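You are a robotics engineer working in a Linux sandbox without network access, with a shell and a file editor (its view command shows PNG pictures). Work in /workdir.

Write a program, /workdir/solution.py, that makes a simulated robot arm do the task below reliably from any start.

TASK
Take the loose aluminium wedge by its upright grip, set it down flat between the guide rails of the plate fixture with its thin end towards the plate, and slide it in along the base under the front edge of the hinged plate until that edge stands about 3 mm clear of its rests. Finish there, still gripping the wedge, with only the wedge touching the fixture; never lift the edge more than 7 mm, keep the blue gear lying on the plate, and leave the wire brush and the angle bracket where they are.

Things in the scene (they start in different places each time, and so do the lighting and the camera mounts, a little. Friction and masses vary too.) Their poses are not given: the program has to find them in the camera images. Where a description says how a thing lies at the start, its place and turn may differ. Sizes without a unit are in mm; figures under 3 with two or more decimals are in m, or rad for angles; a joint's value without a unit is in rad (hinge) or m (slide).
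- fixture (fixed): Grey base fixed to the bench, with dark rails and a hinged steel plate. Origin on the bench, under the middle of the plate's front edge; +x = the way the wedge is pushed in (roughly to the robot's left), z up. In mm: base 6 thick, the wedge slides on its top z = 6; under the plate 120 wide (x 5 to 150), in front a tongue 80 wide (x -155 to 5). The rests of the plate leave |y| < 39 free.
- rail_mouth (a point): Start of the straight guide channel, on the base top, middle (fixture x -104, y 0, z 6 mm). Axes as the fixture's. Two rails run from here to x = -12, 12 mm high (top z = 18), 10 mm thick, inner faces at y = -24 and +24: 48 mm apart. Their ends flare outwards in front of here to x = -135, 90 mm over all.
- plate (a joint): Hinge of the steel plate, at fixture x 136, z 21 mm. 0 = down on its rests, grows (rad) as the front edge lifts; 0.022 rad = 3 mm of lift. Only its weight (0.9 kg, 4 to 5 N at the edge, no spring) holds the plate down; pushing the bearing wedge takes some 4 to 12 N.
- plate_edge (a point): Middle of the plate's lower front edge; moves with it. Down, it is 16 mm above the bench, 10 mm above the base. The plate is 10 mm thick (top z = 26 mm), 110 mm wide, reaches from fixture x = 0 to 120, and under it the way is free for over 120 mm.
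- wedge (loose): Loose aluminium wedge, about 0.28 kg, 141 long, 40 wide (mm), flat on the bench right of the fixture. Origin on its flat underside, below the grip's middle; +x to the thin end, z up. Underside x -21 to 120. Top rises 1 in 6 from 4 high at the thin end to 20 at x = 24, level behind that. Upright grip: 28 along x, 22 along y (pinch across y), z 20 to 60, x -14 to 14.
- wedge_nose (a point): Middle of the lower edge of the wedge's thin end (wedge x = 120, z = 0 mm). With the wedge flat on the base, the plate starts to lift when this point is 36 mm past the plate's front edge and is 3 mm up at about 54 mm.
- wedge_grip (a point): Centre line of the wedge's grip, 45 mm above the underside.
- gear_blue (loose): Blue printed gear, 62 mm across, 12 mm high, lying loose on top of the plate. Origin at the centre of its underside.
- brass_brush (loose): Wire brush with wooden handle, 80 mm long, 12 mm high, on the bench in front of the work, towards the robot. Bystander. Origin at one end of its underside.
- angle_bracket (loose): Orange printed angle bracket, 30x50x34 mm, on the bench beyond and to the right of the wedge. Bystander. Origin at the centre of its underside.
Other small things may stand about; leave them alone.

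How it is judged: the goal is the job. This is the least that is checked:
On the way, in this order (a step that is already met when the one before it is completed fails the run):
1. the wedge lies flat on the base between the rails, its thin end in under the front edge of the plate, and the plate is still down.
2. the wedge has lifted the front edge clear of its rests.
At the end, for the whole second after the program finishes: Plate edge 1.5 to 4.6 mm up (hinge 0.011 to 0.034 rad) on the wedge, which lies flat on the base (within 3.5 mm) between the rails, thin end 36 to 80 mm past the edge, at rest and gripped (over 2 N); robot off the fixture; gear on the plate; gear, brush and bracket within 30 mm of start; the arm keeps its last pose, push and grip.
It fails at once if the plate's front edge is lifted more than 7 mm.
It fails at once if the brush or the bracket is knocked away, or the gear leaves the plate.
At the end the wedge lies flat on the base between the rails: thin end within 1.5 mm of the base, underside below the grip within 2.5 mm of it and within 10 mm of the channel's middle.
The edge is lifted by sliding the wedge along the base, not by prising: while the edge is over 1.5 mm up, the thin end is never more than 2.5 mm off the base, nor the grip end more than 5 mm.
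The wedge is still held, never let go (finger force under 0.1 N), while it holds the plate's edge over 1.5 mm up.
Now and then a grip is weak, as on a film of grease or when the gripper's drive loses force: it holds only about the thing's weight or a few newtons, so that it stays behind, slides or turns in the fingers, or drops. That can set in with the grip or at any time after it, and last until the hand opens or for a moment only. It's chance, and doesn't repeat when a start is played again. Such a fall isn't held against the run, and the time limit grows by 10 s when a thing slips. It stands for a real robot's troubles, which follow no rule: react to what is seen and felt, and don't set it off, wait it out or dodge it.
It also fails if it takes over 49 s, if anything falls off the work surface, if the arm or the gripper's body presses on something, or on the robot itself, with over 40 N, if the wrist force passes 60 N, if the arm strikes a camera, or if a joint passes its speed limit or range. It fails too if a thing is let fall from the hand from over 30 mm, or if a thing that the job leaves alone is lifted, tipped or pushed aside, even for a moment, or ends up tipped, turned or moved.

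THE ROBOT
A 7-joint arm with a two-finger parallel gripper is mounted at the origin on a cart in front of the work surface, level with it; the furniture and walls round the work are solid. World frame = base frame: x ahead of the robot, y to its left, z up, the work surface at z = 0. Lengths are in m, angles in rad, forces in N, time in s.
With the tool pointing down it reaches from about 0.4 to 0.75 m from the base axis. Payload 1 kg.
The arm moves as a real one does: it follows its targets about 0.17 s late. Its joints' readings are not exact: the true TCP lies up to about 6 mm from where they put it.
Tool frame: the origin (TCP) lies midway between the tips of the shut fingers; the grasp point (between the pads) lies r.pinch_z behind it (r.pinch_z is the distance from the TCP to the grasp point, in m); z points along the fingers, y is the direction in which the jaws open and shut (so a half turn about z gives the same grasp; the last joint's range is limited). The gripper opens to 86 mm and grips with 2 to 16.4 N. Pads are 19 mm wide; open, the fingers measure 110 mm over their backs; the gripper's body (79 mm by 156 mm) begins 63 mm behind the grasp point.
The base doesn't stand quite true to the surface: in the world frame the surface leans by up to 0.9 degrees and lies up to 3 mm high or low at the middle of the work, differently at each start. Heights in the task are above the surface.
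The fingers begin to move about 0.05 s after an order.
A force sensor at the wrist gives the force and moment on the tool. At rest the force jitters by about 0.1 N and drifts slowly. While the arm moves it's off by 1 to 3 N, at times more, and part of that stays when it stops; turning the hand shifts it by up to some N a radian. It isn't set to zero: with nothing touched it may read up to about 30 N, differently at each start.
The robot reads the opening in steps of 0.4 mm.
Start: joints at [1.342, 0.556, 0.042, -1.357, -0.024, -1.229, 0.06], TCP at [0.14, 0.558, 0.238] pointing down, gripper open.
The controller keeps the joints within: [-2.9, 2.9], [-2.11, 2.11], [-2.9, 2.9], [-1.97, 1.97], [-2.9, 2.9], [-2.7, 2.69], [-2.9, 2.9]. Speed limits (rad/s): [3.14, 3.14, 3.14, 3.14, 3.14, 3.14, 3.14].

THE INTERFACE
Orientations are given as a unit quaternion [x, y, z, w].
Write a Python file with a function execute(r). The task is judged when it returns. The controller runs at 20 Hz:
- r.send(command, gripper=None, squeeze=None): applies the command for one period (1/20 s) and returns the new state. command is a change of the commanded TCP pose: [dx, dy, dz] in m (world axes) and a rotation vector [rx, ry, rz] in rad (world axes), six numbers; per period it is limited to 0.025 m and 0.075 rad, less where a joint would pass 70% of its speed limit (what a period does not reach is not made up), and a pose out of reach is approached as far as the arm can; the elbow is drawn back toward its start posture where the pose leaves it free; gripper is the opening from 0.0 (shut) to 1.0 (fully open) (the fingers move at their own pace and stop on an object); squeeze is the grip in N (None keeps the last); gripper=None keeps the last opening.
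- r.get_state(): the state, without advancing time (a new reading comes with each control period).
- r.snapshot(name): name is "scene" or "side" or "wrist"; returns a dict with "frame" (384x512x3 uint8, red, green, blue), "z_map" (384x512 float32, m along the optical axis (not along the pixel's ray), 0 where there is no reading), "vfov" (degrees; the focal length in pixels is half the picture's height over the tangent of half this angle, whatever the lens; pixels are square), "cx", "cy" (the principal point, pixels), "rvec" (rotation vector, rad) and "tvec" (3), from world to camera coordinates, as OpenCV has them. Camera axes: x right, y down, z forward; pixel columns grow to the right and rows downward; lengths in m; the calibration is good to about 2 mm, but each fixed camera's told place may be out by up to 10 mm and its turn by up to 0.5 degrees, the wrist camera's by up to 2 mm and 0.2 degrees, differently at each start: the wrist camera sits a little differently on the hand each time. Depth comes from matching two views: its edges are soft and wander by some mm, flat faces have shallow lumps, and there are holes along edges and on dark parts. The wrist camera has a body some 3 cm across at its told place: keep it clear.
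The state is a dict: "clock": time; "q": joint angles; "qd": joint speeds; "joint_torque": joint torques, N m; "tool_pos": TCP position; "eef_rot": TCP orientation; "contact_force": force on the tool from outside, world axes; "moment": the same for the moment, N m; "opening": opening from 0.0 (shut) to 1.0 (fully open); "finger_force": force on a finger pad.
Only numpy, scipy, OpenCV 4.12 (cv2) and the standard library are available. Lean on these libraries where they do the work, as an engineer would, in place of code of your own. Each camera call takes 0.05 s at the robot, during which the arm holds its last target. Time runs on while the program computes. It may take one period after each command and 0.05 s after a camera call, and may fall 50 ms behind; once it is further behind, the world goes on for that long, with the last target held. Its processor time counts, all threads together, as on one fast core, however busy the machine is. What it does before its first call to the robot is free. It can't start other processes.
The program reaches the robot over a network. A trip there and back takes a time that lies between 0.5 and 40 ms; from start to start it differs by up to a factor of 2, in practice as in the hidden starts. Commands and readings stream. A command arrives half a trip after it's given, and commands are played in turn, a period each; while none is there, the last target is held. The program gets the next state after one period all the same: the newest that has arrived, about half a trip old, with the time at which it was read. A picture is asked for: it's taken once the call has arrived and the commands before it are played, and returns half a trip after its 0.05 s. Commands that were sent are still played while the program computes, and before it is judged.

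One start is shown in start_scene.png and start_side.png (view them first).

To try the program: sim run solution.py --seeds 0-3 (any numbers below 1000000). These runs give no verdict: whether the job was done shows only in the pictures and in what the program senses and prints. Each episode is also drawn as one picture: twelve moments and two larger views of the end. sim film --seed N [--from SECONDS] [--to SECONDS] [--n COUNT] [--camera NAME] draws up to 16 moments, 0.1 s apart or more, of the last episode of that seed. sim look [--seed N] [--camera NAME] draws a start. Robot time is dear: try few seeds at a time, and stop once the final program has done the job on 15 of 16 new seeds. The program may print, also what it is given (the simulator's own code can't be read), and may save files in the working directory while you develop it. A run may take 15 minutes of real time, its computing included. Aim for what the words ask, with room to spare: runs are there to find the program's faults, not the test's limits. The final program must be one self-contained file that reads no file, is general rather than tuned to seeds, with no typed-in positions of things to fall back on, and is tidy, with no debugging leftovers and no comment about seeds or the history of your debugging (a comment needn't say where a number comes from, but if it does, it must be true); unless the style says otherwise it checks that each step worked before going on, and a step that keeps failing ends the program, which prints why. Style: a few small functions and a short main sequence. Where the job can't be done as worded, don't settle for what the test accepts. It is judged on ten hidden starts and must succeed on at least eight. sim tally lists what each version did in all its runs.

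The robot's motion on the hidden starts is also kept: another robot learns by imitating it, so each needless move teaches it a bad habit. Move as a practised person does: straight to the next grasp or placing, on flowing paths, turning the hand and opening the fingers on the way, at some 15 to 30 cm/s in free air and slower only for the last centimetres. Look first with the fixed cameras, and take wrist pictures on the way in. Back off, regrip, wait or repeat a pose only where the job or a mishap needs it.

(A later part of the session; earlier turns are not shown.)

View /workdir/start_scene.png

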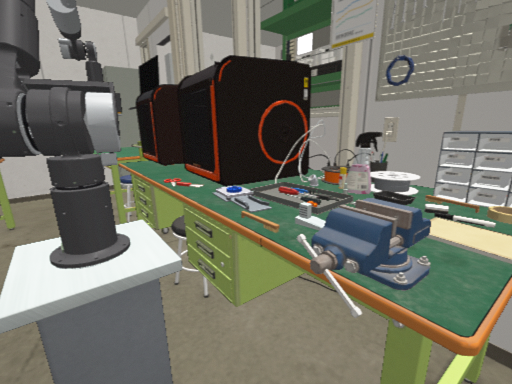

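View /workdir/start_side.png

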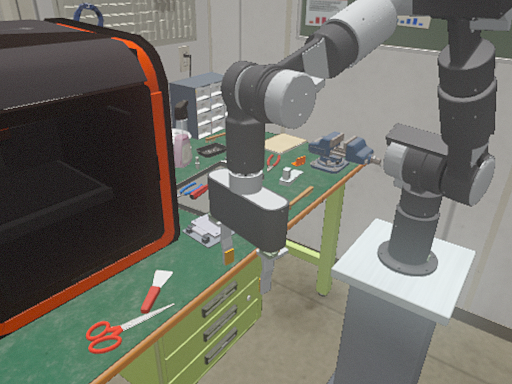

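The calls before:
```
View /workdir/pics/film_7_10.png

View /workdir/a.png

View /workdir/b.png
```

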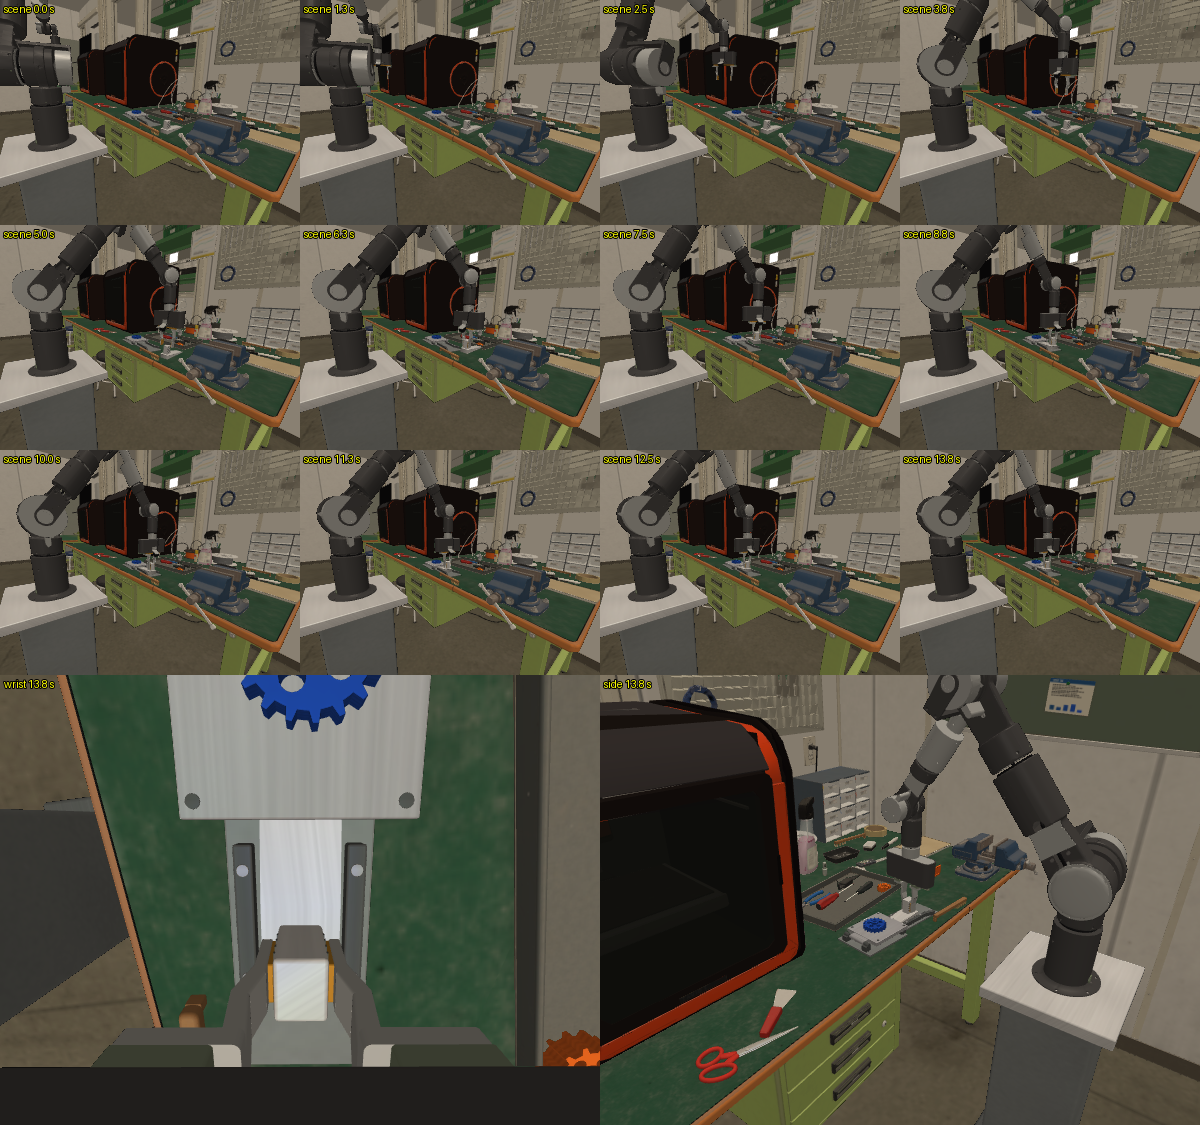

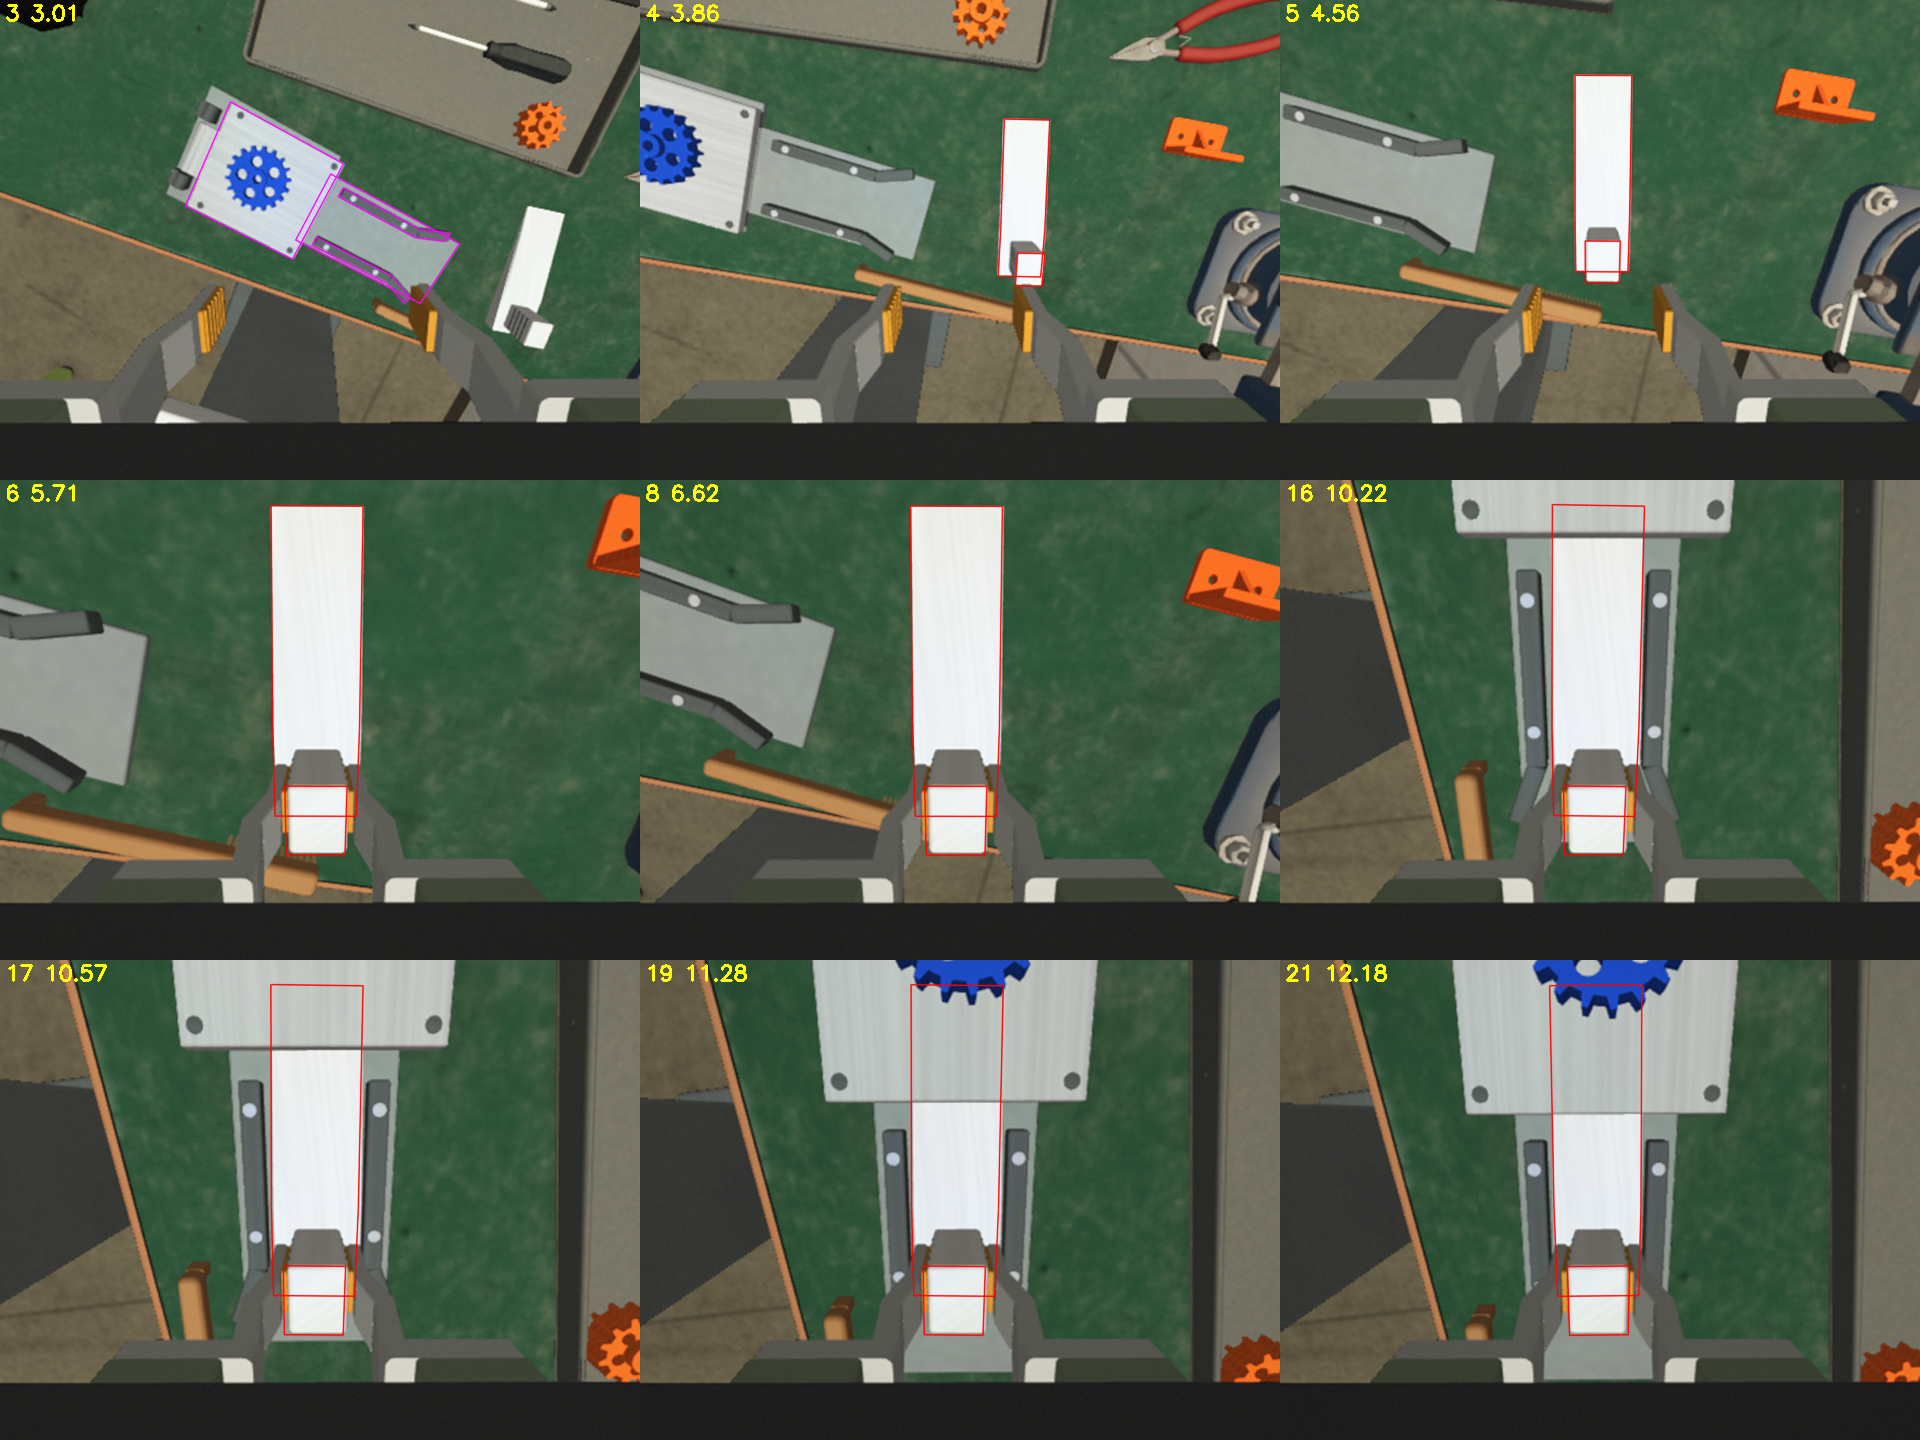

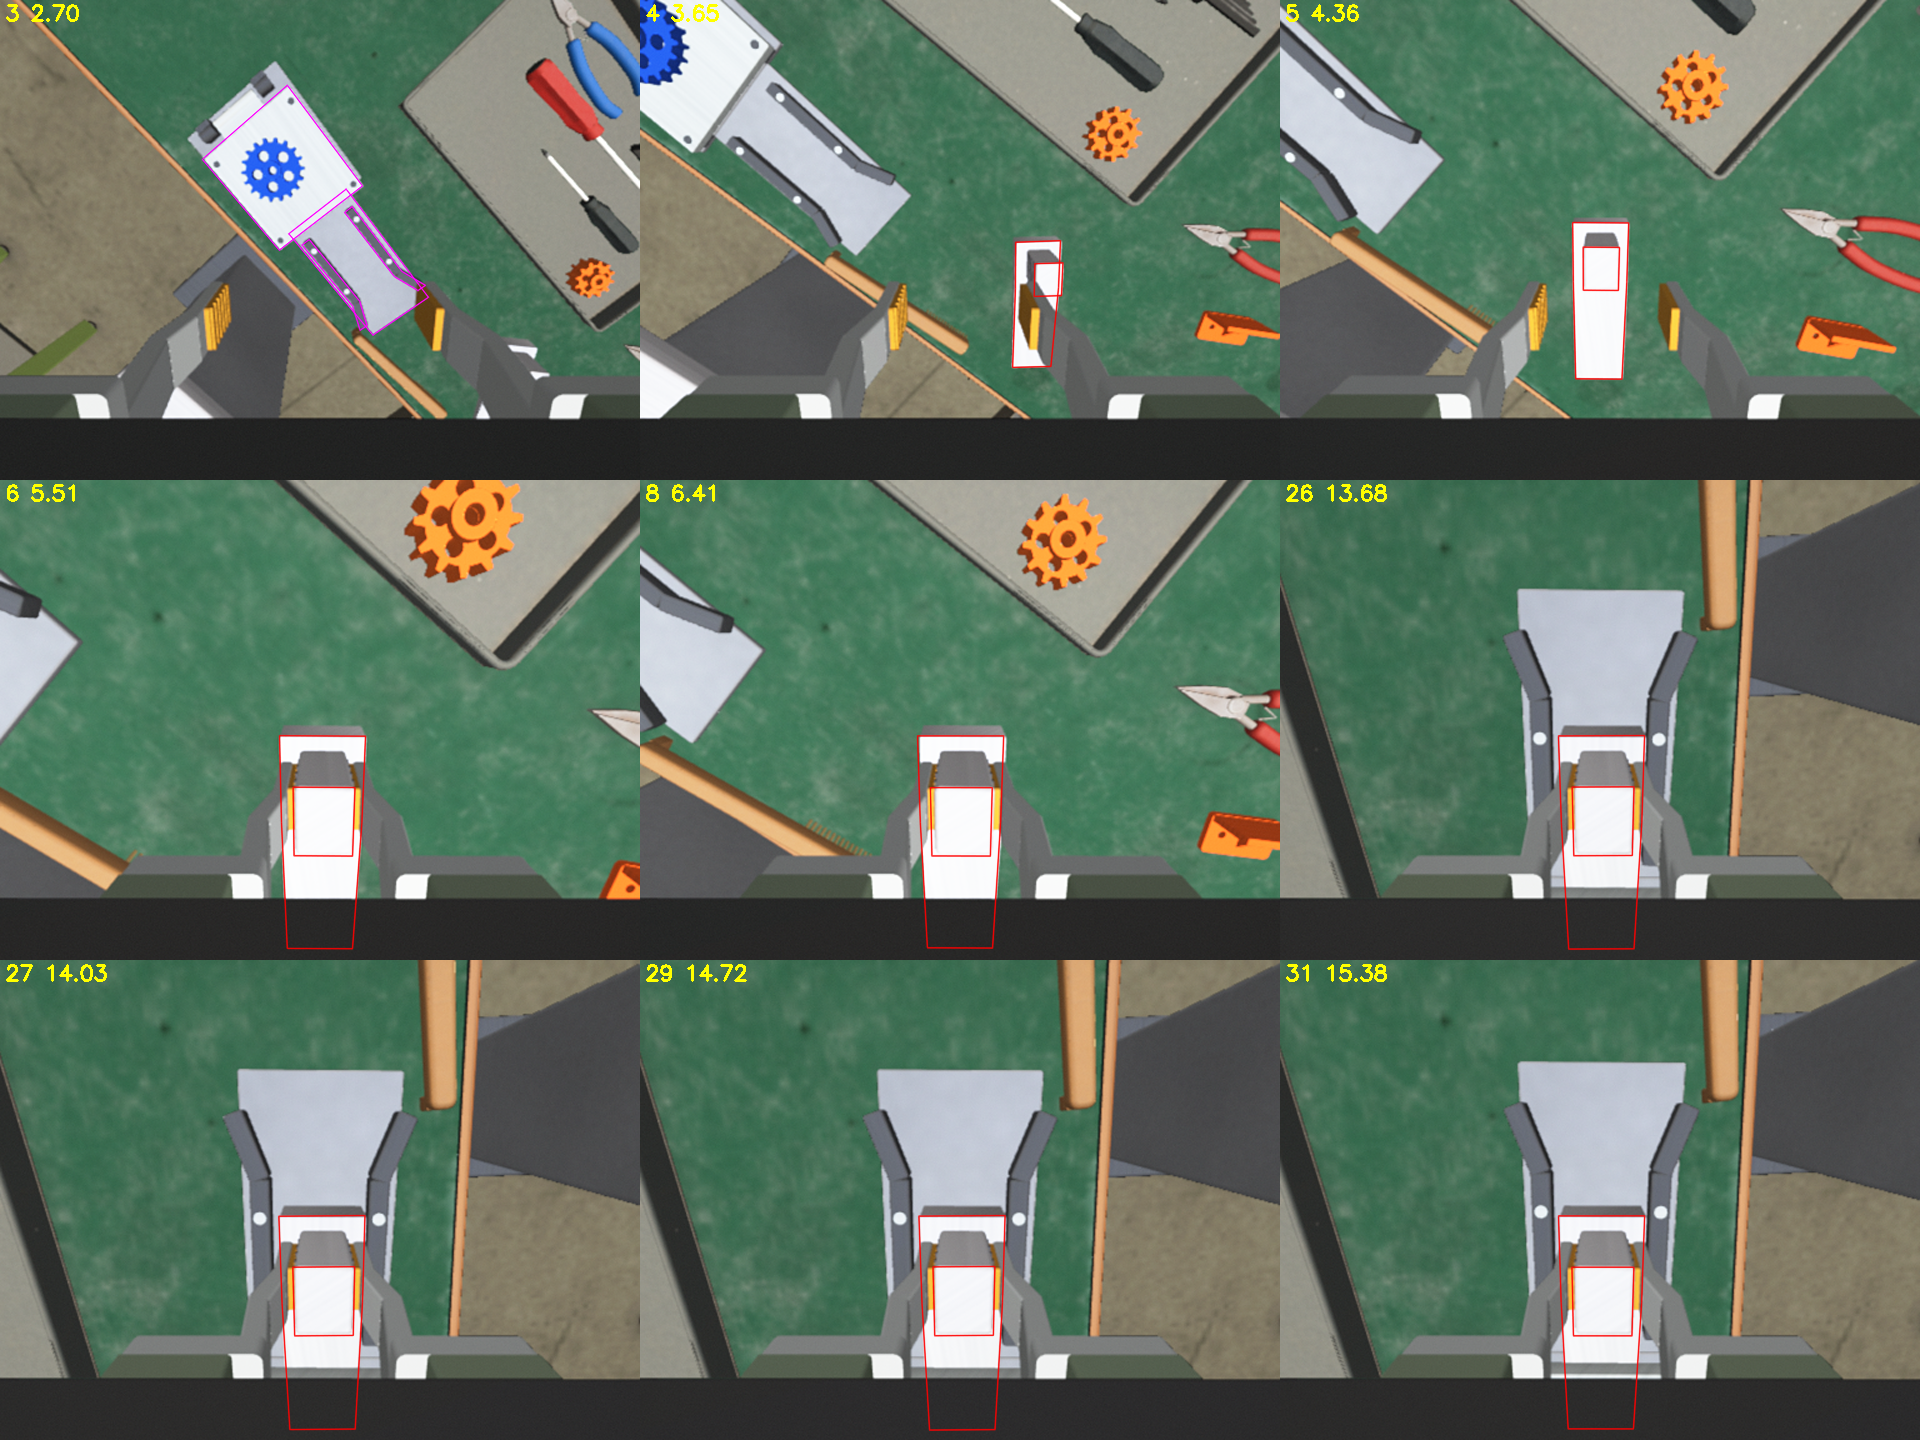

